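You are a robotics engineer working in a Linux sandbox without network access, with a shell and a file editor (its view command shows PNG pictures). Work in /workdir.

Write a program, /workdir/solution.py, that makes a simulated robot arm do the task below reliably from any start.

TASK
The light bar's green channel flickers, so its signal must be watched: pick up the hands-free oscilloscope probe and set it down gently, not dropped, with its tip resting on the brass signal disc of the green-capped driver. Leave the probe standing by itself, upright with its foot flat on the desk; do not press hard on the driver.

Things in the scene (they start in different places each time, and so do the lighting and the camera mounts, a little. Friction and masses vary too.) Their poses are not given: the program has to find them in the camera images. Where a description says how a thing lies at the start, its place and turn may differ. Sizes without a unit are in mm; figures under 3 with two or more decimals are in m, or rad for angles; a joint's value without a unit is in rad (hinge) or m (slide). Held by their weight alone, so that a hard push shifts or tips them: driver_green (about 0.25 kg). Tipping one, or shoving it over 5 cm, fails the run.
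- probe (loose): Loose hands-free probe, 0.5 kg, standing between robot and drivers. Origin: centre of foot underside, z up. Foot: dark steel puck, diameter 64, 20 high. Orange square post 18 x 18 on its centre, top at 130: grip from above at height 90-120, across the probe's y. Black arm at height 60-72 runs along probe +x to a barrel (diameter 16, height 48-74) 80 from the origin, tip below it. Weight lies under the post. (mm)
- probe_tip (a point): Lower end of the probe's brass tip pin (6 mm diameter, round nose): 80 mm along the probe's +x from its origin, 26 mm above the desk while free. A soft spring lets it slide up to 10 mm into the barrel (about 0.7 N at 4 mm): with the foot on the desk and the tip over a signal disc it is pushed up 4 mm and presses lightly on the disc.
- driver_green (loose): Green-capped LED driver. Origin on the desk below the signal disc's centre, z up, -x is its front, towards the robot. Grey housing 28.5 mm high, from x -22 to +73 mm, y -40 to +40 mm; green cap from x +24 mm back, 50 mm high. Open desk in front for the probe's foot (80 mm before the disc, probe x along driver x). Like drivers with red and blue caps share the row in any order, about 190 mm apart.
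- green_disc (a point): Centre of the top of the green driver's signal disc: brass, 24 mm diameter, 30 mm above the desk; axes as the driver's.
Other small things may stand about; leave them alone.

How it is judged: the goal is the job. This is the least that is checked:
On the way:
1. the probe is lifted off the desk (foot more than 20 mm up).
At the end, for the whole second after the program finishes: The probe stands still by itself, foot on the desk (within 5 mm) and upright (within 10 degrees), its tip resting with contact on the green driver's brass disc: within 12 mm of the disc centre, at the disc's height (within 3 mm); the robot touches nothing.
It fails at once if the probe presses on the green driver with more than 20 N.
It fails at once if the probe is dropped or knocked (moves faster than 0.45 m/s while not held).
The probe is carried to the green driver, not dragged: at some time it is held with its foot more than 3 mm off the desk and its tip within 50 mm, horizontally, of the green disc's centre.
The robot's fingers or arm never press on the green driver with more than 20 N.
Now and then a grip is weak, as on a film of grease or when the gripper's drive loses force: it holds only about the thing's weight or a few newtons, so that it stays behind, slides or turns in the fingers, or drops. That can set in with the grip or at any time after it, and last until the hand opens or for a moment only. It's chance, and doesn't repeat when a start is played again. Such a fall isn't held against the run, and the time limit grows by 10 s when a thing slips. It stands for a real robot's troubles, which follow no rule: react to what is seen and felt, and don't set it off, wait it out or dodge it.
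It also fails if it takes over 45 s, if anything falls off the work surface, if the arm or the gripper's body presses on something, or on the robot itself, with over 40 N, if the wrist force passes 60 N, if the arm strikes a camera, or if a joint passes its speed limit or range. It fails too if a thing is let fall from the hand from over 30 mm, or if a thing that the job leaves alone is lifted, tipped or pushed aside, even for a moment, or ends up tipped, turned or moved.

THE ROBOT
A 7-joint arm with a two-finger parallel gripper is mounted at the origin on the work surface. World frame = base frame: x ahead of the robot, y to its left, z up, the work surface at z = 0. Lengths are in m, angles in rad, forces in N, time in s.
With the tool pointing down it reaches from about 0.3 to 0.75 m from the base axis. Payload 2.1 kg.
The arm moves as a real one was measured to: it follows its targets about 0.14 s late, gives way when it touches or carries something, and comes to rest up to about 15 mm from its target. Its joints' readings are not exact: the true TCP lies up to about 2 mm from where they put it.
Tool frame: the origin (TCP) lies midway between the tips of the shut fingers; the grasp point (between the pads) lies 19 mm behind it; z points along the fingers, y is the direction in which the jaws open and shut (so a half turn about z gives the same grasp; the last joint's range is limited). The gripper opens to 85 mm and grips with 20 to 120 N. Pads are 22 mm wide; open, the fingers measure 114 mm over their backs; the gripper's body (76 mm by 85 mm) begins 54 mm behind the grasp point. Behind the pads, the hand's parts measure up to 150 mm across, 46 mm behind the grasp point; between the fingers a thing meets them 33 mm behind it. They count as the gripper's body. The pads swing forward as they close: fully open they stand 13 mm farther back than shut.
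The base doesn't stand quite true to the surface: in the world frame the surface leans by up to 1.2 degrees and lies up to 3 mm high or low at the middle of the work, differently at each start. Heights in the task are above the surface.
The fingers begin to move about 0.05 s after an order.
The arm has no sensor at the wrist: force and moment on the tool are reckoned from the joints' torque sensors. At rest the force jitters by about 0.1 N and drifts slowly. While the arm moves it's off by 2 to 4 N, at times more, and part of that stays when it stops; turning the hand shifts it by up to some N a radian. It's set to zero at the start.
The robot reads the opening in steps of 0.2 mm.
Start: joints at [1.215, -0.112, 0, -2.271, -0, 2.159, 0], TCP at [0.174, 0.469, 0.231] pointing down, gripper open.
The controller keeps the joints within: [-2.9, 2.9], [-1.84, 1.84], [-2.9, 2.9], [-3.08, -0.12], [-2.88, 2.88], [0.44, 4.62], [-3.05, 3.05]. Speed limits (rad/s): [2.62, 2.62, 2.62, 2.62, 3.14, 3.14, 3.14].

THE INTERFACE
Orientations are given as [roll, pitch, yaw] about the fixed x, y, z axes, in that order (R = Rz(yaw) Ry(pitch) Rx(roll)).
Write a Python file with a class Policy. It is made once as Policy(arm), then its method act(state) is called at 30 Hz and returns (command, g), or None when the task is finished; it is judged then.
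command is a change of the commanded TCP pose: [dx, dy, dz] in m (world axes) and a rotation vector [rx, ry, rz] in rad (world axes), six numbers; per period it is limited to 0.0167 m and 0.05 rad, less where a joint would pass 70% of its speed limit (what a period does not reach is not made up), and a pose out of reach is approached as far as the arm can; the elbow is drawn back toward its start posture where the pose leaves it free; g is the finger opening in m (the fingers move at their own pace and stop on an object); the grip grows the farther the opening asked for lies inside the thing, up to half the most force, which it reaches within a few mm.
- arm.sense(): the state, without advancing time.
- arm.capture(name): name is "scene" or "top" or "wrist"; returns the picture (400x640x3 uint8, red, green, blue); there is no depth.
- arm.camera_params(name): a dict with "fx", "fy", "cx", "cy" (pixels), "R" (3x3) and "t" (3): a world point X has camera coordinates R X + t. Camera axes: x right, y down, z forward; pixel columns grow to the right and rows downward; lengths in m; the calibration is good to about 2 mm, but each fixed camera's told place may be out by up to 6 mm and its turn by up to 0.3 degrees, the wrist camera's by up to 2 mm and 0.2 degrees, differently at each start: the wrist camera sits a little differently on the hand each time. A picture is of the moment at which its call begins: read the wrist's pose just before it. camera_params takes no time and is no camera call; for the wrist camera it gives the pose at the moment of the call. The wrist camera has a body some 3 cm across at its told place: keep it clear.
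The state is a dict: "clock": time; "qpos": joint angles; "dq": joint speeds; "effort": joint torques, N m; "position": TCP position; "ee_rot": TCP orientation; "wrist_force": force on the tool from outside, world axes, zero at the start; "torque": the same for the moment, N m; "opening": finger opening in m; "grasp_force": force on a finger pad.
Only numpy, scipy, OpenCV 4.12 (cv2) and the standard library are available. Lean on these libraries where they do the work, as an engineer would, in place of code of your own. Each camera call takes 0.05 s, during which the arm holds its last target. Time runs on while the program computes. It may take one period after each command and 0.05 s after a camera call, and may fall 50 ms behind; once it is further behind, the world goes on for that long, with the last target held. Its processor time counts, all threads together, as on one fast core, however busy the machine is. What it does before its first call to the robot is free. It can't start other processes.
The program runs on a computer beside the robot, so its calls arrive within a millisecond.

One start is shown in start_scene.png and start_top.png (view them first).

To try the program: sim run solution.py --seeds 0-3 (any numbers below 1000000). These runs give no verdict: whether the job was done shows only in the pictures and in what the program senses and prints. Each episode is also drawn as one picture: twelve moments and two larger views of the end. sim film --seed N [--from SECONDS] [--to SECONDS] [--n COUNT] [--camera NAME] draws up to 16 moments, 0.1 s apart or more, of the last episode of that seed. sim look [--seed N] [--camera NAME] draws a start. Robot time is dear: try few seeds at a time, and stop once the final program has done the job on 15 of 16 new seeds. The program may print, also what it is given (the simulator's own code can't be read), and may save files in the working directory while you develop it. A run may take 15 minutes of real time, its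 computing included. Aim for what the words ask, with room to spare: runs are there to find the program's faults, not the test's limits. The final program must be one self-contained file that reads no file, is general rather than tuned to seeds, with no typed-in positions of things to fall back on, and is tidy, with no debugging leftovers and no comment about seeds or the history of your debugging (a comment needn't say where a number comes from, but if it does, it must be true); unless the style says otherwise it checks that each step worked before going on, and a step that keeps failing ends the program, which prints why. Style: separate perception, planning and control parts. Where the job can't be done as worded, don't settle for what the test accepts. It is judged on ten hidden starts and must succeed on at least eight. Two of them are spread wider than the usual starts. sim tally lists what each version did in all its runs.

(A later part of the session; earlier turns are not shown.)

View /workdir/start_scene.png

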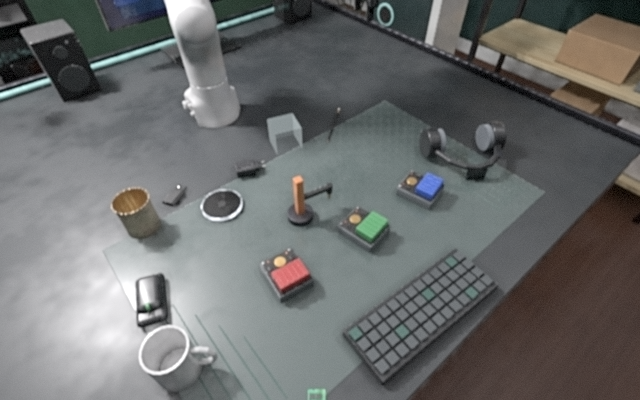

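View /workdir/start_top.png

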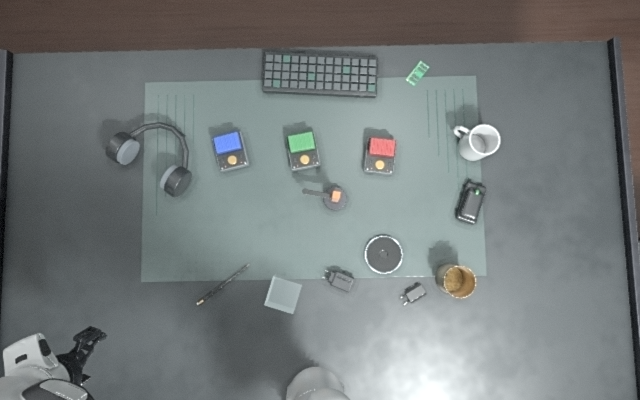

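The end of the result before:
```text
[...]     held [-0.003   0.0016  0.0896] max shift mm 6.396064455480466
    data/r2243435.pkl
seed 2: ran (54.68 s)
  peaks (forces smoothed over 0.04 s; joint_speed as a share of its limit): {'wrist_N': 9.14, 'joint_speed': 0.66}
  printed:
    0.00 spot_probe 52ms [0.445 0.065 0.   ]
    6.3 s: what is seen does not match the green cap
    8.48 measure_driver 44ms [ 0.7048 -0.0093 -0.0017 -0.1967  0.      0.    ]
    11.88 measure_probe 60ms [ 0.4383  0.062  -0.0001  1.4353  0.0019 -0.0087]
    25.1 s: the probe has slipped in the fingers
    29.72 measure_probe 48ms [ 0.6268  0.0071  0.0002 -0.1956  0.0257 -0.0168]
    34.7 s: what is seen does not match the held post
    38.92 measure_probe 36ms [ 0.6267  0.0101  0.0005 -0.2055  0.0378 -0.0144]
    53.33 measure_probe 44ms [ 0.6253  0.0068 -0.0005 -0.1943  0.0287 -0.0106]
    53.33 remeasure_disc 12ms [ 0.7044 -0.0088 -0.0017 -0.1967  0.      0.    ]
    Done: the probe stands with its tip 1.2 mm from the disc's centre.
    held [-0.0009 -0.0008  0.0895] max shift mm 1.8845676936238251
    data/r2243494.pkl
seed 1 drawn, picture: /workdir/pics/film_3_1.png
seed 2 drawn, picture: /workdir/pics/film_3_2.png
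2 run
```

```bash
cd /workdir; python3 -c "import matplotlib; print(matplotlib.__version__)"; cat > ana.py <<'E'
import pickle,sys,numpy as np
from scipy.spatial.transform import Rotation as R
np.set_printoptions(precision=1,suppress=True,linewidth=200)
SH,L,EV=pickle.load(open(sys.argv[1],'rb'))
if len(sys.argv)==2:
    last=None
    for st,ref,c,n in L:
        if n!=last: print(f"{st['clock']:.2f}",'/'.join(n[2:]),end=' | ')
        last=n
    print()
    for e in EV:
        if e[0]=='measure_held': print(f'{e[1]:.2f}',e[2]-1,e[3]*1000,end='; ')
else:
    a,b,k=map(float,sys.argv[2:5])
    for st,ref,c,n in L[::int(k)]:
        if a<st['clock']<b:
            want=R.from_rotvec([*ref[4:],0])*R.from_euler('z',ref[3])*R.from_euler('x',np.pi)
            print(f"{st['clock']:.2f} z{st['position'][2]*1e3:.1f}",(st['position']-ref[:3])*1e3,(R.from_euler('xyz',st['ee_rot'])*want.inv()).as_rotvec()*1e3,'F',st['wrist_force'],f"dq{abs(st['dq']).max():.3f} o{st['opening']*1e3:.1f} g{st['grasp_force']:.0f}",n[-2:])
E
python3 ana.py data/r2243435.pkl; echo;python3 ana.py data/r2243494.pkl; echo; python3 ana.py data/r2243435.pkl 8.7 16 3;python3 ana.py data/r2243435.pkl 31 42 3
```

View /workdir/pics/film_3_1.png

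```text
0.00 find_things/look/move/follow | 3.03 find_things/look/settle | 4.23 find_things/look/move/follow | 4.68 find_things/look/settle | 5.68 place_probe/find_probe/look/move/follow | 6.53 place_probe/find_probe/look/settle | 7.73 place_probe/find_probe/look/move/follow | 8.18 place_probe/find_probe/look/settle | 8.78 place_probe/pick/move/follow | 10.40 place_probe/pick/settle | 10.63 place_probe/pick/set_opening | 10.67 place_probe/pick/move/follow | 11.33 place_probe/pick/settle | 12.53 place_probe/pick/set_opening | 13.10 place_probe/pick/hold | 13.37 place_probe/carry/move/follow | 14.02 recover/hold | 14.27 recover/lower_until_contact | 15.17 recover/release/set_opening | 15.57 recover/release/hold | 15.87 recover/release/rise/move/follow | 16.27 place_probe/find_probe/look/move/follow | 16.67 place_probe/find_probe/look/settle | 17.40 place_probe/find_probe/look/move/follow | 17.85 place_probe/find_probe/look/settle | 19.05 place_probe/pick/move/follow | 19.50 place_probe/pick/settle | 20.70 place_probe/pick/set_opening | 20.73 place_probe/pick/move/follow | 21.40 place_probe/pick/settle | 22.60 place_probe/pick/set_opening | 23.17 place_probe/pick/hold | 23.43 place_probe/carry/move/follow | 24.08 recover/hold | 24.33 recover/rise/move/follow | 24.73 place_probe/find_probe/look/move/follow | 25.13 place_probe/find_probe/look/settle | 25.90 place_probe/find_probe/look/move/follow | 26.35 place_probe/find_probe/look/settle | 27.55 place_probe/pick/move/follow | 28.00 place_probe/pick/settle | 29.20 place_probe/pick/set_opening | 29.23 place_probe/pick/move/follow | 29.90 place_probe/pick/settle | 31.10 place_probe/pick/set_opening | 31.67 place_probe/pick/hold | 31.93 place_probe/carry/move/follow | 32.67 place_probe/carry/settle | 33.65 place_probe/carry/follow | 36.88 place_probe/carry/settle | 38.33 place_probe/set_down/move/follow | 39.12 place_probe/set_down/settle | 40.10 place_probe/set_down/lower_until_contact | 41.48 place_probe/release/set_opening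 | 41.88 place_probe/release/hold | 42.18 place_probe/release/rise/move/follow | 42.72 place_probe/check_result/find_probe/look/move/follow | 43.12 place_probe/check_result/find_probe/look/settle | 43.75 place_probe/check_result/find_probe/look/move/follow | 44.20 place_probe/check_result/find_probe/look/settle | 44.77  | 
13.37 6 [-3.   1.6 89.6]; 13.45 7 [-3.1  1.6 89.6]; 13.73 8 [-1.8  1.6 89.6]; 14.02 9 [-5.8  0.6 89.6]; 23.43 12 [-1.2  1.3 88.1]; 23.52 13 [-1.2  1.3 88.1]; 23.80 14 [-1.8  1.1 88.1]; 24.08 15 [-9.  -0.1 88.2]; 31.93 18 [-1.5  1.4 88.5]; 32.02 19 [-1.6  1.3 88.5]; 32.30 20 [-1.7  1.3 88.5]; 32.58 21 [-1.6  1.3 88.5]; 32.87 22 [-1.7  1.3 88.5]; 33.15 23 [-1.7  1.3 88.5]; 33.43 24 [-1.6  1.3 88.5]; 33.65 25 [-1.7  1.3 88.5]; 33.93 26 [-1.6  1.3 88.5]; 34.22 27 [-1.7  1.3 88.5]; 34.50 28 [-1.7  1.3 88.5]; 34.78 29 [-1.8  1.3 88.5]; 35.07 30 [-1.8  1.3 88.5]; 35.35 31 [-1.9  1.2 88.5]; 35.63 32 [-1.8  1.3 88.5]; 35.92 33 [-1.7  1.3 88.5]; 36.20 34 [-1.7  1.3 88.5]; 36.48 35 [-1.7  1.3 88.5]; 36.77 36 [-1.8  1.2 88.5]; 37.05 37 [-1.7  1.2 88.5]; 37.33 38 [-1.8  1.2 88.5]; 37.62 39 [-1.7  1.2 88.5]; 37.90 40 [-1.7  1.2 88.5]; 38.18 41 [-1.7  1.2 88.5]; 38.47 42 [-1.7  1.2 88.5]; 38.75 43 [-1.7  1.2 88.5]; 39.03 44 [-1.7  1.2 88.5]; 39.32 45 [-1.7  1.2 88.5]; 39.60 46 [-1.7  1.2 88.5]; 39.88 47 [-1.7  1.2 88.5]; 40.10 48 [-1.7  1.2 88.5]; 
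0.00 find_things/look/move/follow | 3.70 find_things/look/settle | 4.90 find_things/look/move/follow | 5.35 find_things/look/settle | 6.32 recover/hold | 6.57 recover/rise/move/follow | 6.97 find_things/look/move/follow | 7.37 find_things/look/settle | 7.40 find_things/look/move/follow | 7.85 find_things/look/settle | 8.48 place_probe/find_probe/look/move/follow | 9.70 place_probe/find_probe/look/settle | 10.77 place_probe/find_probe/look/move/follow | 11.22 place_probe/find_probe/look/settle | 11.88 place_probe/pick/move/follow | 14.03 place_probe/pick/settle | 14.23 place_probe/pick/set_opening | 14.27 place_probe/pick/move/follow | 14.93 place_probe/pick/settle | 16.13 place_probe/pick/set_opening | 16.70 place_probe/pick/hold | 16.97 place_probe/carry/move/follow | 17.70 place_probe/carry/settle | 19.15 place_probe/carry/follow | 22.77 place_probe/carry/settle | 22.92 place_probe/set_down/move/follow | 23.65 place_probe/set_down/settle | 25.10 recover/hold | 25.40 recover/lower_until_contact | 26.37 recover/release/set_opening | 26.77 recover/release/hold | 27.07 recover/release/rise/move/follow | 27.63 place_probe/find_probe/look/move/follow | 28.03 place_probe/find_probe/look/settle | 28.67 place_probe/find_probe/look/move/follow | 29.12 place_probe/find_probe/look/settle | 29.72 place_probe/pick/move/follow | 30.17 place_probe/pick/settle | 31.37 place_probe/pick/set_opening | 31.40 place_probe/pick/move/follow | 32.07 place_probe/pick/settle | 33.23 place_probe/pick/set_opening | 33.80 place_probe/pick/hold | 34.07 place_probe/carry/move/follow | 34.72 recover/hold | 34.97 recover/lower_until_contact | 35.80 recover/release/set_opening | 36.20 recover/release/hold | 36.50 recover/release/rise/move/follow | 36.90 place_probe/find_probe/look/move/follow | 37.30 place_probe/find_probe/look/settle | 37.87 place_probe/find_probe/look/move/follow | 38.32 place_probe/find_probe/look/settle | 38.92 place_probe/pick/move/follow | 39.37 place_probe/pick/settle | 40.57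 place_probe/pick/set_opening | 40.60 place_probe/pick/move/follow | 41.27 place_probe/pick/settle | 42.47 place_probe/pick/set_opening | 43.03 place_probe/pick/hold | 43.30 place_probe/carry/move/follow | 44.03 place_probe/carry/settle | 45.23 place_probe/carry/follow | 45.73 place_probe/carry/settle | 45.77 place_probe/set_down/move/follow | 46.55 place_probe/set_down/settle | 48.00 place_probe/set_down/lower_until_contact | 49.95 place_probe/release/set_opening | 50.35 place_probe/release/hold | 50.65 place_probe/release/rise/move/follow | 51.22 place_probe/check_result/find_probe/look/move/follow | 51.62 place_probe/check_result/find_probe/look/settle | 52.25 place_probe/check_result/find_probe/look/move/follow | 52.70 place_probe/check_result/find_probe/look/settle | 53.33  | 
16.97 8 [-0.9 -0.8 89.5]; 17.05 9 [-0.8 -0.8 89.5]; 17.33 10 [-0.5 -0.9 89.5]; 17.62 11 [-0.5 -0.8 89.5]; 17.90 12 [-0.8 -0.8 89.5]; 18.18 13 [-0.9 -0.8 89.5]; 18.47 14 [-0.9 -0.8 89.5]; 18.75 15 [-0.8 -0.8 89.5]; 19.03 16 [-0.8 -0.8 89.5]; 19.15 17 [-0.8 -0.8 89.5]; 19.43 18 [-0.9 -0.8 89.5]; 19.72 19 [-0.7 -0.8 89.5]; 20.00 20 [-0.7 -0.8 89.5]; 20.28 21 [-0.6 -0.6 89.5]; 20.57 22 [-0.5 -0.5 89.5]; 20.85 23 [-1.  -0.5 89.5]; 21.13 24 [-1.  -0.4 89.5]; 21.42 25 [-0.8 -0.4 89.5]; 21.70 26 [-0.2 -0.6 89.5]; 21.98 27 [ 0.3 -0.7 89.5]; 22.27 28 [ 0.4 -0.7 89.5]; 22.55 29 [ 0.5 -0.7 89.5]; 22.83 30 [ 0.4 -0.8 89.5]; 23.12 31 [ 0.5 -0.8 89.5]; 23.40 32 [ 0.4 -0.9 89.5]; 23.68 33 [ 0.4 -0.9 89.5]; 23.97 34 [ 0.4 -0.8 89.5]; 24.25 35 [ 0.5 -0.8 89.5]; 24.53 36 [ 0.4 -0.9 89.5]; 24.82 37 [ 0.5 -0.8 89.5]; 25.10 38 [ 0.5 -0.8 89.5]; 25.10 39 [ 0.7 -0.8 89.5]; 34.07 42 [-1.9 -0.6 88. ]; 34.15 43 [-2.  -0.6 88. ]; 34.43 44 [-0.4 -0.6 88. ]; 43.30 48 [-1.1  0.1 88.5]; 43.38 49 [-1.  -0.  88.5]; 43.67 50 [-1.7 -0.3 88.5]; 43.95 51 [-1.8 -0.3 88.5]; 44.23 52 [-1.7 -0.3 88.5]; 44.52 53 [-2.  -0.3 88.5]; 44.80 54 [-1.9 -0.3 88.5]; 45.08 55 [-1.8 -0.3 88.5]; 45.23 56 [-1.8 -0.3 88.5]; 45.52 57 [-1.7 -0.3 88.5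]; 45.80 58 [-1.9 -0.3 88.5]; 46.08 59 [-1.7 -0.3 88.5]; 46.37 60 [-1.8 -0.3 88.5]; 46.65 61 [-1.7 -0.3 88.5]; 46.93 62 [-2.  -0.3 88.5]; 47.22 63 [-1.9 -0.3 88.5]; 47.50 64 [-2.  -0.3 88.5]; 47.78 65 [-1.8 -0.2 88.5]; 48.00 66 [-1.3 -0.2 88.5]; 
8.75 z172.2 [ 2.1 -0.8 -2.8] [-6.3  4.6 16.6] F [-3.3  1.  -0.1] dq0.050 o84.9 g0 ['look', 'settle']
8.90 z172.4 [ 3.1  0.8 -2.3] [-5.7  3.9 34. ] F [-3.9  0.5  0.9] dq0.004 o84.9 g0 ['move', 'follow']
9.00 z172.4 [ 4.4 -0.  -1.5] [-5.8  3.7 67.7] F [-3.9  0.5  0.3] dq0.167 o84.9 g0 ['move', 'follow']
9.10 z172.4 [ 6.3 -1.2 -0.3] [ -5.9   3.6 101.7] F [-3.2 -0.7  0.2] dq0.389 o84.9 g0 ['move', 'follow']
9.20 z172.4 [ 8.9 -2.8  1.3] [ -6.1   3.3 132.4] F [-3.1  0.   1.2] dq0.600 o84.9 g0 ['move', 'follow']
9.30 z171.8 [11.3 -4.5  2.4] [ -6.1   4.4 158.1] F [-3.8  1.8  0.1] dq0.780 o84.9 g0 ['move', 'follow']
9.40 z169.5 [12.  -6.2  2.2] [ -4.9   9.4 177.5] F [-4.4  1.  -0.6] dq0.931 o84.9 g0 ['move', 'follow']
9.50 z166.5 [10.9 -7.3  1.4] [ -2.3  15.1 190. ] F [-3.5  0.1  0.9] dq1.060 o84.9 g0 ['move', 'follow']
9.60 z164.1 [ 9.9 -7.3  1.2] [ -1.   14.3 196.3] F [-4.1  1.5  0.2] dq1.161 o84.9 g0 ['move', 'follow']
9.70 z162.2 [ 8.7 -6.1  1.6] [ -1.2   9.7 196.3] F [-4.6  2.2  0.5] dq1.220 o84.9 g0 ['move', 'follow']
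9.80 z160.9 [ 7.2 -4.   2.4] [ -1.6   4.3 189.8] F [-6.7  1.2  0.3] dq1.229 o84.9 g0 ['move', 'follow']
9.90 z159.8 [ 5.3 -1.9  3.3] [ -1.7  -0.5 176.7] F [-6.7  3.3 -0.4] dq1.187 o84.9 g0 ['move', 'follow']
10.00 z158.5 [ 3.5 -0.4  3.8] [ -1.6  -3.8 157.2] F [-5.3  2.8 -0.4] dq1.094 o84.9 g0 ['move', 'follow']
10.10 z157.0 [1.8 0.2 3.7] [ -1.5  -5.4 131.3] F [-5.7  2.8  0.3] dq0.965 o84.9 g0 ['move', 'follow']
10.20 z155.2 [0.4 0.3 3. ] [-1.3 -5.5 99.4] F [-4.5  3.7 -0.7] dq0.800 o84.9 g0 ['move', 'follow']
10.30 z153.5 [-0.7  0.1  1.8] [-1.2 -4.7 61.6] F [-5.5  3.9 -0.9] dq0.598 o84.9 g0 ['move', 'follow']
10.40 z152.1 [-1.7  0.1  0.6] [-1.2 -3.3 19.8] F [-5.7  3.3  0.4] dq0.360 o84.9 g0 ['pick', 'settle']
10.50 z151.6 [-2.2  0.1  0.1] [-1.2 -2.4 -4.3] F [-4.7  5.2  1.1] dq0.141 o84.9 g0 ['pick', 'settle']
10.60 z151.6 [-2.2  0.1  0.1] [ -1.2  -2.4 -12.9] F [-4.8  5.1  0.4] dq0.042 o84.9 g0 ['pick', 'settle']
10.70 z151.6 [-2.2  0.1  1.9] [ -1.2  -2.4 -14.5] F [-4.9  4.8  0.1] dq0.002 o83.5 g0 ['move', 'follow']
10.80 z151.6 [-2.1  0.1 10.2] [ -1.2  -2.4 -14.5] F [-4.8  4.5  0.4] dq0.008 o70.5 g0 ['move', 'follow']
10.90 z150.7 [-2.1  0.2 22. ] [ -1.5  -4.5 -14.1] F [-4.3  4.5  0.9] dq0.111 o56.1 g0 ['move', 'follow']
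11.00 z145.8 [-2.7  0.7 31.7] [ -2.2  -8.  -13.1] F [-5.   4.3  0.7] dq0.241 o50.1 g0 ['move', 'follow']
11.10 z135.0 [-3.4  1.3 34.4] [ -3.8  -9.6 -11.6] F [-6.5  4.5 -0.4] dq0.341 o50.1 g0 ['move', 'follow']
11.20 z118.9 [-3.9  1.7 28.5] [-6.1 -7.5 -9.9] F [-7.   3.   0.7] dq0.369 o50.1 g0 ['move', 'follow']
11.30 z101.1 [-3.9  1.7 14.6] [-7.4 -2.3 -9.8] F [-4.8  3.6 -0.7] dq0.378 o50.1 g0 ['move', 'follow']
11.40 z85.5 [-4.2  1.4 -1. ] [ -7.3   3.6 -10.6] F [-5.9  3.7 -0. ] dq0.281 o50.1 g0 ['pick', 'settle']
11.50 z76.2 [ -4.9   0.9 -10.4] [-6.   8.3 -9.4] F [-5.2  3.5 -0.6] dq0.126 o50.1 g0 ['pick', 'settle']
11.60 z74.6 [ -3.9   0.  -11.9] [-4.3  8.2 -7.4] F [-5.8  4.2 -1.1] dq0.055 o50.1 g0 ['pick', 'settle']
11.70 z77.3 [-0.2 -0.9 -9.2] [-3.4  1.1 -5.3] F [-6.5  3.5 -1. ] dq0.084 o50.1 g0 ['pick', 'settle']
11.80 z80.2 [ 3.9 -1.5 -6.3] [-3.1 -6.6 -3.5] F [-6.9  3.4 -1. ] dq0.061 o50.1 g0 ['pick', 'settle']
11.90 z82.0 [ 6.4 -1.7 -4.5] [ -2.8 -11.4  -2.2] F [-5.7  2.8 -0.5] dq0.027 o50.1 g0 ['pick', 'settle']
12.00 z83.0 [ 6.7 -1.2 -3.5] [ -2.1 -11.6  -1.2] F [-5.7  2.7 -0.7] dq0.045 o50.1 g0 ['pick', 'settle']
12.10 z83.8 [ 5.8 -0.7 -2.7] [-1.  -8.6 -0.7] F [-5.7  2.5 -0.1] dq0.066 o50.1 g0 ['pick', 'settle']
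12.20 z85.0 [ 4.9 -0.2 -1.5] [ 0.1 -5.4 -0.3] F [-5.5  3.3 -0.5] dq0.062 o50.1 g0 ['pick', 'settle']
12.30 z86.2 [ 4.1  0.1 -0.3] [ 1.  -3.2 -0.3] F [-5.9  3.5  1. ] dq0.046 o50.1 g0 ['pick', 'settle']
12.40 z87.2 [3.6 0.2 0.7] [ 1.7 -1.7 -0.5] F [-6.1  3.1  0.4] dq0.031 o50.1 g0 ['pick', 'settle']
12.50 z87.7 [3.3 0.2 1.2] [ 2.2 -0.9 -0.7] F [-6.3  3.6  1.2] dq0.016 o50.1 g0 ['pick', 'settle']
12.60 z87.8 [3.2 0.1 1.3] [ 2.6 -0.4 -0.9] F [-6.4  3.8  1.4] dq0.013 o48.7 g0 ['pick', 'set_opening']
12.70 z87.7 [3.  0.2 1.2] [ 2.9 -0.1 -1. ] F [-6.5  4.1  1.6] dq0.014 o34.7 g0 ['pick', 'set_opening']
12.80 z87.6 [2.9 0.3 1.1] [ 3.3  0.2 -1. ] F [-6.9  4.   1.4] dq0.015 o23.9 g0 ['pick', 'set_opening']
12.90 z87.7 [ 2.3 -0.1  1.2] [ 3.7  1.8 -1.7] F [-8.1  3.4  3. ] dq0.031 o19.8 g1 ['pick', 'set_opening']
13.00 z88.1 [ 1.5 -0.7  1.6] [ 4.1  3.5 -2.3] F [-5.3  2.9 -2.8] dq0.019 o17.2 g59 ['pick', 'set_opening']
13.10 z88.0 [ 1.4 -0.5  1.5] [ 4.5  3.7 -2. ] F [-5.6  2.6  0.8] dq0.010 o17.2 g59 ['pick', 'hold']
13.20 z88.1 [ 1.3 -0.6  1.6] [ 4.7  4.  -2.1] F [-6.8  2.7  1.2] dq0.011 o17.2 g60 ['pick', 'hold']
13.30 z88.1 [ 1.3 -0.6  1.6] [ 5.   4.  -2.2] F [-6.7  2.8  1.9] dq0.012 o17.2 g60 ['pick', 'hold']
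13.45 z88.0 [ 1.2 -0.6  0. ] [ 5.3  4.  -2.4] F [-6.5  2.6  1.9] dq0.008 o17.5 g42 ['move', 'follow']
13.60 z88.1 [ 1.1 -0.6 -6.5] [ 5.5  4.1 -2.5] F [-6.3  2.6  0.4] dq0.012 o17.5 g41 ['move', 'follow']
13.70 z88.5 [  0.7  -0.2 -15.6] [ 6.   5.7 -2. ] F [-5.7  3.3 -3.5] dq0.040 o17.5 g41 ['move', 'follow']
13.85 z92.6 [ -0.2   1.3 -20.8] [7.2 7.5 0.1] F [-5.6  4.7 -5.1] dq0.104 o17.5 g42 ['move', 'follow']
13.95 z99.2 [ -0.6   1.9 -20.8] [8.  6.8 0.8] F [-6.2  4.1 -4.3] dq0.188 o17.5 g34 ['move', 'follow']
14.10 z115.2 [-1.   2.5 -5.9] [9.2 1.4 1.2] F [-6.2  3.9 -2.9] dq0.231 o17.1 g36 ['recover', 'hold']
14.20 z124.0 [-0.8  2.8  2.8] [ 9.6 -3.5  1.6] F [-4.6  4.8 -2.3] dq0.130 o16.3 g40 ['recover', 'hold']
14.30 z127.8 [-0.3  3.1  8.7] [ 9.6 -7.3  2.3] F [-6.3  4.2 -2.6] dq0.029 o15.3 g40 ['recover', 'lower_until_contact']
14.40 z128.1 [-0.2  3.4 12. ] [ 9.6 -7.8  2.7] F [-5.9  3.9 -0.9] dq0.005 o15.0 g40 ['recover', 'lower_until_contact']
14.50 z128.1 [-0.2  3.3 15. ] [ 9.7 -7.8  2.5] F [-6.2  4.8 -0.9] dq0.002 o15.0 g40 ['recover', 'lower_until_contact']
14.60 z128.1 [-0.2  3.3 18. ] [ 9.7 -7.8  2.5] F [-5.9  5.  -0.4] dq0.004 o15.0 g41 ['recover', 'lower_until_contact']
14.70 z128.0 [-0.2  3.2 20.9] [ 9.7 -7.7  2.4] F [-5.8  5.2  0.7] dq0.002 o15.0 g41 ['recover', 'lower_until_contact']
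14.80 z128.0 [-0.3  3.2 23.9] [ 9.7 -7.6  2.4] F [-5.8  5.4  2. ] dq0.004 o15.0 g41 ['recover', 'lower_until_contact']
14.90 z127.9 [-0.3  3.2 26.8] [ 9.7 -7.5  2.4] F [-5.7  5.9  3.5] dq0.002 o15.0 g41 ['recover', 'lower_until_contact']
15.00 z127.8 [-0.3  3.2 29.7] [ 9.5 -7.3  2.6] F [-5.5  5.7  4.6] dq0.013 o15.0 g42 ['recover', 'lower_until_contact']
15.10 z127.3 [-0.4  2.8 32.2] [ 8.1 -6.7  4. ] F [-5.4  4.9  5.9] dq0.024 o15.0 g47 ['recover', 'lower_until_contact']
15.20 z126.2 [-0.2  2.3 32.1] [ 6.3 -6.8  5.4] F [-4.7  5.5  6.6] dq0.039 o15.0 g56 ['release', 'set_opening']
15.30 z125.5 [ 0.1  2.3 31.4] [ 5.7 -7.3  6.3] F [-5.9  6.2  6.4] dq0.013 o16.7 g25 ['release', 'set_opening']
15.40 z124.2 [-0.5  2.  30.1] [ 4.6 -4.9  7.3] F [-5.1  5.4  1.5] dq0.060 o19.7 g1 ['release', 'set_opening']
15.50 z119.8 [-2.2  0.8 25.7] [3.8 2.8 6.8] F [-3.7  4.1  1.4] dq0.095 o22.6 g1 ['release', 'set_opening']
15.60 z115.5 [-3.2 -0.2 21.4] [3.6 8.1 5.8] F [-5.2  4.1  0.7] dq0.071 o25.7 g1 ['release', 'hold']
15.70 z112.4 [-4.4 -1.  18.3] [ 2.7 13.4  5.8] F [-6.9  3.7 -0. ] dq0.052 o36.7 g0 ['release', 'hold']
15.80 z110.2 [-5.4 -2.1 16.1] [ 2.1 17.5  5. ] F [-6.8  4.3 -0.7] dq0.025 o51.6 g0 ['release', 'hold']
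15.90 z109.5 [-5.8 -2.7 -5. ] [ 2.2 19.3  4.4] F [-7.5  4.4 -1.1] dq0.006 o66.2 g0 ['move', 'follow']
31.10 z86.9 [ 1.6 -0.5 -1.9] [0.6 0.7 1.5] F [-5.1  4.3 -0.6] dq0.026 o50.1 g0 ['pick', 'set_opening']
31.20 z87.8 [ 1.5 -0.5 -0.9] [0.6 0.8 1.5] F [-5.8  4.5 -0.2] dq0.020 o44.2 g0 ['pick', 'set_opening']
31.30 z88.6 [ 1.5 -0.5 -0.1] [0.6 0.5 1.5] F [-5.8  3.2 -0.2] dq0.009 o29.9 g0 ['pick', 'set_opening']
31.40 z88.9 [ 1.6 -0.5  0.2] [0.5 0.4 1.5] F [-5.8  3.2 -0.2] dq0.003 o22.5 g0 ['pick', 'set_opening']
31.50 z88.9 [ 1.5 -0.5  0.2] [0.5 0.4 1.5] F [-4.3  4.   0.3] dq0.012 o18.4 g1 ['pick', 'set_opening']
31.60 z89.1 [ 1.7 -0.5  0.4] [0.5 0.3 1.7] F [-6.1  3.7 -0.7] dq0.004 o17.4 g59 ['pick', 'set_opening']
31.70 z89.2 [ 1.7 -0.5  0.4] [0.5 0.3 1.7] F [-5.9  3.8 -0.6] dq0.004 o17.4 g59 ['pick', 'hold']
31.80 z89.2 [ 1.7 -0.5  0.4] [0.5 0.3 1.7] F [-6.   3.8 -0.8] dq0.002 o17.4 g59 ['pick', 'hold']
31.90 z89.1 [ 1.6 -0.5  0.4] [0.5 0.3 1.7] F [-6.   3.8 -0.8] dq0.002 o17.4 g59 ['pick', 'hold']
32.10 z89.1 [ 1.6 -0.5 -2.8] [0.5 0.3 1.7] F [-6.   3.8 -0.8] dq0.003 o17.4 g59 ['move', 'follow']
32.20 z89.2 [  1.3  -0.4 -10.6] [0.5 0.6 1.7] F [-6.   3.2 -3.2] dq0.026 o17.4 g59 ['move', 'follow']
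32.30 z89.6 [ -0.4  -0.3 -19.9] [1.  6.  1.7] F [-6.2  3.2 -5.2] dq0.133 o17.4 g59 ['move', 'follow']
32.45 z93.8 [ -3.7   0.1 -24.4] [ 1.9 15.6  1.7] F [-6.5  4.1 -5. ] dq0.147 o17.4 g59 ['move', 'follow']
32.55 z101.3 [ -3.8   0.  -22.1] [ 1.7 15.9  1.7] F [-6.8  3.1 -6.6] dq0.204 o17.4 g59 ['move', 'follow']
32.70 z117.4 [-1.5 -0.3 -6.4] [0.5 8.  1.8] F [-6.7  3.3 -3.8] dq0.183 o17.4 g59 ['carry', 'settle']
32.80 z125.3 [-0.6 -0.4  1.6] [-0.4  1.5  1.8] F [-6.   4.5 -5.7] dq0.123 o17.4 g59 ['carry', 'settle']
32.95 z129.6 [-0.2 -0.5  5.9] [-0.9 -2.3  1.8] F [-5.9  3.7 -4.6] dq0.003 o17.4 g59 ['carry', 'settle']
33.05 z129.6 [-0.4 -0.5  5.8] [-0.8 -1.6  1.8] F [-6.3  3.4 -5.3] dq0.006 o17.4 g59 ['carry', 'settle']
33.15 z129.5 [-0.4 -0.5  5.8] [-0.8 -1.4  1.8] F [-6.4  3.3 -5.3] dq0.006 o17.4 g59 ['carry', 'settle']
33.30 z129.4 [-0.6 -0.5  5.7] [-0.8 -1.1  1.8] F [-6.3  3.3 -5. ] dq0.005 o17.4 g59 ['carry', 'settle']
33.40 z129.0 [-1.1 -0.4  5.3] [-0.7 -0.1  1.8] F [-6.1  2.7 -5.4] dq0.011 o17.4 g59 ['carry', 'settle']
33.55 z127.8 [-2.1 -0.3  4.1] [-0.4  2.5  1.8] F [-7.   3.6 -5.3] dq0.010 o17.4 g59 ['carry', 'settle']
33.65 z126.8 [-2.4 -0.3  3.1] [-0.1  4.4  1.2] F [-7.   3.1 -5.4] dq0.017 o17.4 g59 ['carry', 'follow']
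33.80 z125.3 [-2.  -1.4  1.6] [-0.   7.2 -7.6] F [-6.5  3.7 -5.5] dq0.016 o17.4 g59 ['carry', 'follow']
33.90 z124.6 [-0.2 -3.7  0.9] [ -0.3   8.6 -25.8] F [-6.6  3.6 -5.9] dq0.009 o17.4 g59 ['carry', 'follow']
34.05 z123.9 [ 2.2 -5.7  0.3] [ -0.7  10.2 -42.8] F [-5.2  3.  -5.6] dq0.082 o17.4 g59 ['carry', 'follow']
34.15 z123.0 [ 5.6 -8.5 -0.6] [ -1.3  10.  -60.4] F [-5.6  4.1 -5.1] dq0.206 o17.4 g59 ['carry', 'follow']
34.30 z119.7 [ 8.4 -9.  -3.8] [ -1.3   8.6 -59.1] F [-6.   2.4 -4.6] dq0.174 o17.4 g59 ['carry', 'follow']
34.40 z117.2 [ 11.3 -11.3  -6.2] [ -1.4   9.  -78.6] F [-6.4  3.4 -5.1] dq0.303 o17.4 g59 ['carry', 'follow']
34.50 z115.8 [ 13.  -13.1  -7.5] [ -1.1   8.6 -90.9] F [-5.4  2.7 -5.7] dq0.395 o17.4 g59 ['carry', 'follow']
34.65 z117.0 [ 10.7 -11.5  -6.1] [ -0.6   7.2 -88.7] F [-5.4  2.7 -5.3] dq0.356 o17.4 g59 ['carry', 'follow']
34.75 z119.4 [  9.3 -13.7  -3.6] [  -1.1    5.  -103.8] F [-5.4  1.4 -6.3] dq0.481 o17.4 g59 ['carry', 'follow']
34.90 z123.2 [  3.8 -11.8   0.3] [ -1.6   1.5 -93.3] F [-5.2  1.9 -5.3] dq0.371 o17.4 g59 ['carry', 'follow']
35.00 z124.9 [  0.2 -14.4   2.2] [  -2.6   -0.5 -112.5] F [-6.1  1.9 -3.7] dq0.540 o17.4 g59 ['carry', 'follow']
35.15 z125.5 [ -5.3 -12.1   2.9] [ -2.4  -2.3 -89.6] F [-6.   1.7 -4.5] dq0.370 o17.4 g59 ['carry', 'follow']
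35.25 z125.2 [-10.2 -14.    2.8] [  -2.7   -2.8 -110.6] F [-5.   1.  -6.2] dq0.538 o17.4 g59 ['carry', 'follow']
35.35 z125.5 [-16.8 -15.1   3.1] [  -2.4   -5.3 -114.3] F [-6.4  0.1 -6.1] dq0.609 o17.4 g59 ['carry', 'follow']
35.50 z127.1 [-23.6 -12.    4.9] [ -1.2 -10.1 -93.7] F [-5.6  1.4 -5.8] dq0.469 o17.4 g59 ['carry', 'follow']
35.60 z128.6 [-28.  -12.1   6.5] [  0.8 -16.3 -95.5] F [-6.  -0.1 -5.4] dq0.554 o17.4 g59 ['carry', 'follow']
35.75 z128.8 [-22.2  -7.8   6.8] [  6.7 -24.9 -70.4] F [-5.   0.2 -4.7] dq0.398 o17.4 g59 ['carry', 'follow']
35.85 z126.7 [-22.4  -7.1   4.8] [ 10.2 -21.3 -74. ] F [-4.6  1.4 -5.1] dq0.485 o17.4 g59 ['carry', 'follow']
36.00 z122.8 [-15.1  -3.1   1. ] [ 15.7  -9.7 -50.1] F [-5.1  0.8 -5.8] dq0.518 o17.4 g59 ['carry', 'follow']
36.10 z120.1 [-14.5  -2.4  -1.7] [ 17.5  -4.2 -54.6] F [-4.4  0.8 -7.1] dq0.471 o17.4 g59 ['carry', 'follow']
36.20 z118.4 [-13.7  -2.2  -3.3] [ 15.    0.5 -49.3] F [-4.1  1.5 -5.6] dq0.466 o17.4 g59 ['carry', 'follow']
36.35 z117.9 [-7.9 -0.7 -3.7] [ 11.3   2.6 -33.7] F [-2.3  0.6 -5.3] dq0.340 o17.4 g59 ['carry', 'follow']
36.45 z118.5 [-7.5 -0.6 -3.1] [  8.4   3.  -29.3] F [-3.7 -0.  -5.2] dq0.308 o17.4 g59 ['carry', 'follow']
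36.60 z120.1 [-3.4  0.6 -1.4] [  6.   2. -15.] F [-2.  -0.4 -5.5] dq0.213 o17.4 g59 ['carry', 'follow']
36.70 z120.9 [-2.3  0.9 -0.6] [  5.    1.4 -10.6] F [-3.1 -0.3 -4.4] dq0.167 o17.4 g59 ['carry', 'follow']
36.85 z121.4 [ 1.2  1.8 -0.2] [4.5 1.  0.8] F [-3.7 -0.6 -5.3] dq0.093 o17.4 g59 ['carry', 'follow']
36.95 z121.2 [ 2.7  2.2 -0.3] [4.5 1.  4.6] F [-3.2 -1.  -4.6] dq0.034 o17.4 g59 ['carry', 'settle']
37.05 z120.9 [ 2.9  2.1 -0.7] [3.8 1.2 5.5] F [-3.4 -1.2 -4.5] dq0.030 o17.4 g59 ['carry', 'settle']
37.20 z120.7 [ 2.9  1.3 -0.8] [1.7 1.7 5. ] F [-3.1 -0.5 -5.4] dq0.028 o17.4 g59 ['carry', 'settle']
37.30 z120.6 [ 2.9  0.8 -0.9] [0.5 1.6 4.6] F [-2.9 -0.5 -5.3] dq0.035 o17.4 g59 ['carry', 'settle']
37.45 z120.5 [ 3.   0.1 -1. ] [-1.4  1.5  4.2] F [-2.6 -0.2 -5.7] dq0.026 o17.4 g59 ['carry', 'settle']
37.55 z120.5 [ 3.  -0.1 -1. ] [-2.4  1.5  4.2] F [-2.9 -0.2 -5.7] dq0.025 o17.4 g59 ['carry', 'settle']
37.70 z120.4 [ 3.  -0.4 -1.1] [-3.8  1.4  4.2] F [-2.9 -0.  -5.9] dq0.021 o17.4 g59 ['carry', 'settle']
37.80 z120.4 [ 3.  -0.5 -1.2] [-4.6  1.4  4.3] F [-2.9  0.  -5.7] dq0.019 o17.4 g59 ['carry', 'settle']
37.90 z120.3 [ 3.  -0.6 -1.2] [-5.3  1.3  4.4] F [-2.9  0.5 -5.8] dq0.019 o17.4 g59 ['carry', 'settle']
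38.05 z120.3 [ 3.  -0.8 -1.2] [-6.4  1.3  4.4] F [-2.9  0.6 -5.8] dq0.017 o17.4 g59 ['carry', 'settle']
38.15 z120.2 [ 3.  -0.9 -1.3] [-6.9  1.3  4.4] F [-2.8  0.7 -5.8] dq0.018 o17.4 g59 ['carry', 'settle']
38.30 z120.2 [ 3.  -1.1 -1.3] [-7.8  1.2  4.4] F [-2.2  0.4 -6. ] dq0.012 o17.4 g59 ['carry', 'settle']
38.40 z120.2 [ 3.  -1.2  0.3] [-8.2  1.2  4.4] F [-2.1 -0.2 -6. ] dq0.012 o17.4 g59 ['move', 'follow']
38.55 z119.4 [ 2.2 -1.4  3.7] [-9.1  3.   4.5] F [-2.2  0.7 -6.1] dq0.025 o17.4 g59 ['move', 'follow']
38.65 z118.0 [ 0.8 -1.7  8. ] [-9.8  6.2  4.6] F [-1.2  0.8 -4.6] dq0.041 o17.4 g59 ['move', 'follow']
38.75 z115.5 [-1.2 -2.  11.3] [-10.6   9.3   4.8] F [-2.5  1.1 -4.6] dq0.087 o17.4 g59 ['move', 'follow']
38.90 z110.4 [-3.7 -2.3 11. ] [-10.7   8.3   5. ] F [-2.7  0.4 -5.2] dq0.121 o17.4 g59 ['move', 'follow']
39.00 z106.9 [-4.8 -2.4 10.2] [-10.1   5.5   4.9] F [-3.1 -0.3 -4.9] dq0.139 o17.4 g59 ['move', 'follow']
39.15 z101.2 [-5.2 -2.   4.7] [-7.5  2.7  3.2] F [-3.4  1.4 -4.1] dq0.075 o17.4 g59 ['set_down', 'settle']
39.25 z98.3 [-4.8 -1.6  1.8] [-5.6  2.1  1.5] F [-3.4  0.9 -5.3] dq0.061 o17.4 g59 ['set_down', 'settle']
39.40 z95.8 [-4.2 -1.1 -0.7] [-3.1  0.9 -0.8] F [-3.4  0.1 -5.3] dq0.022 o17.4 g59 ['set_down', 'settle']
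39.50 z95.4 [-4.1 -0.9 -1.2] [-2.3  0.6 -1.8] F [-4.   0.4 -5.4] dq0.015 o17.4 g59 ['set_down', 'settle']
39.60 z95.4 [-3.9 -0.8 -1.1] [-1.6  0.1 -2.6] F [-3.6  0.4 -5.1] dq0.010 o17.4 g59 ['set_down', 'settle']
39.75 z95.6 [-3.6 -0.6 -0.9] [-1.1 -0.5 -3.3] F [-3.7  0.5 -5.5] dq0.010 o17.4 g59 ['set_down', 'settle']
39.85 z96.1 [-3.  -0.5 -0.4] [-0.8 -1.7 -3.7] F [-4.6  0.4 -5.9] dq0.019 o17.4 g59 ['set_down', 'settle']
40.00 z97.0 [-1.6 -0.2  0.5] [-0.3 -4.1 -3.7] F [-4.2  0.4 -5.6] dq0.019 o17.4 g59 ['set_down', 'settle']
40.10 z97.2 [-0.7 -0.1  1.2] [ 0.1 -5.2 -3.1] F [-3.7 -0.3 -5.2] dq0.027 o17.4 g59 ['set_down', 'lower_until_contact']
40.25 z96.8 [0.2 0.  2.3] [ 0.4 -5.6 -2.1] F [-4.3  0.4 -4.9] dq0.021 o17.4 g59 ['set_down', 'lower_until_contact']
40.35 z95.9 [0.4 0.  2.9] [ 0.5 -4.7 -1.5] F [-4.7  0.7 -5.3] dq0.030 o17.4 g59 ['set_down', 'lower_until_contact']
40.45 z94.5 [ 0.3 -0.   3. ] [ 0.4 -2.8 -0.9] F [-4.1  0.9 -4.7] dq0.031 o17.4 g59 ['set_down', 'lower_until_contact']
40.55 z92.8 [-0.  -0.   2.8] [ 0.2 -0.5 -0.5] F [-3.2  0.4 -4.9] dq0.032 o17.4 g59 ['set_down', 'lower_until_contact']
40.65 z91.3 [-0.4 -0.   2.7] [-0.1  1.8 -0.1] F [-2.3  0.9 -3.7] dq0.027 o17.4 g59 ['set_down', 'lower_until_contact']
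40.75 z90.2 [-0.4 -0.   3.2] [-0.2  3.1  0. ] F [-3.   0.5 -4.5] dq0.021 o17.4 g59 ['set_down', 'lower_until_contact']
40.85 z89.4 [-0.3 -0.   3.8] [-0.3  3.5  0.1] F [-3.   1.  -4.6] dq0.017 o17.4 g59 ['set_down', 'lower_until_contact']
40.95 z88.5 [-0.2  0.   4.4] [-0.2  3.2  0.2] F [-2.5  0.4 -3.8] dq0.026 o17.4 g59 ['set_down', 'lower_until_contact']
41.05 z88.2 [0.4 0.3 5.6] [0.2 1.5 0.2] F [-2.6  0.6 -2.1] dq0.020 o17.4 g59 ['set_down', 'lower_until_contact']
41.15 z88.1 [0.6 0.3 7.1] [0.  0.8 0.3] F [-2.9  0.4 -1.8] dq0.012 o17.4 g59 ['set_down', 'lower_until_contact']
41.25 z88.1 [0.7 0.3 8.6] [-0.1  0.3  0.2] F [-3.1  0.6 -1. ] dq0.010 o17.4 g59 ['set_down', 'lower_until_contact']
41.35 z88.1 [ 0.8  0.3 10.1] [-0.2 -0.1  0.1] F [-3.4  0.8 -0.1] dq0.007 o17.4 g59 ['set_down', 'lower_until_contact']
41.45 z88.1 [ 0.9  0.4 11.5] [-0.2 -0.5 -0.1] F [-4.1  0.7  0.9] dq0.008 o17.4 g59 ['set_down', 'lower_until_contact']
41.55 z88.1 [ 1.   0.4 11.5] [-0.2 -0.7 -0.2] F [-4.2  1.   1.4] dq0.008 o17.4 g59 ['release', 'set_opening']
41.65 z88.0 [ 1.   0.3 11.5] [-0.2 -0.7 -0.2] F [-3.9  1.1 -0.1] dq0.026 o17.8 g17 ['release', 'set_opening']
41.75 z87.7 [ 2.4  0.8 11.2] [ 1.3 -5.6  0.2] F [-3.1  0.   1.5] dq0.061 o20.6 g0 ['release', 'set_opening']
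41.85 z87.7 [ 3.3  0.7 11.1] [ 1.7 -8.7  0.3] F [-3.1 -0.5  0.9] dq0.017 o23.7 g0 ['release', 'set_opening']
41.95 z87.7 [ 3.6  0.5 11.2] [ 1.8 -9.5  0.3] F [-3.1 -0.   0.9] dq0.004 o27.4 g0 ['release', 'hold']
Traceback (most recent call last):
  File "<string>", line 1, in <module>
    import matplotlib; print(matplotlib.__version__)
    ^^^^^^^^^^^^^^^^^
ModuleNotFoundError: No module named 'matplotlib'
```

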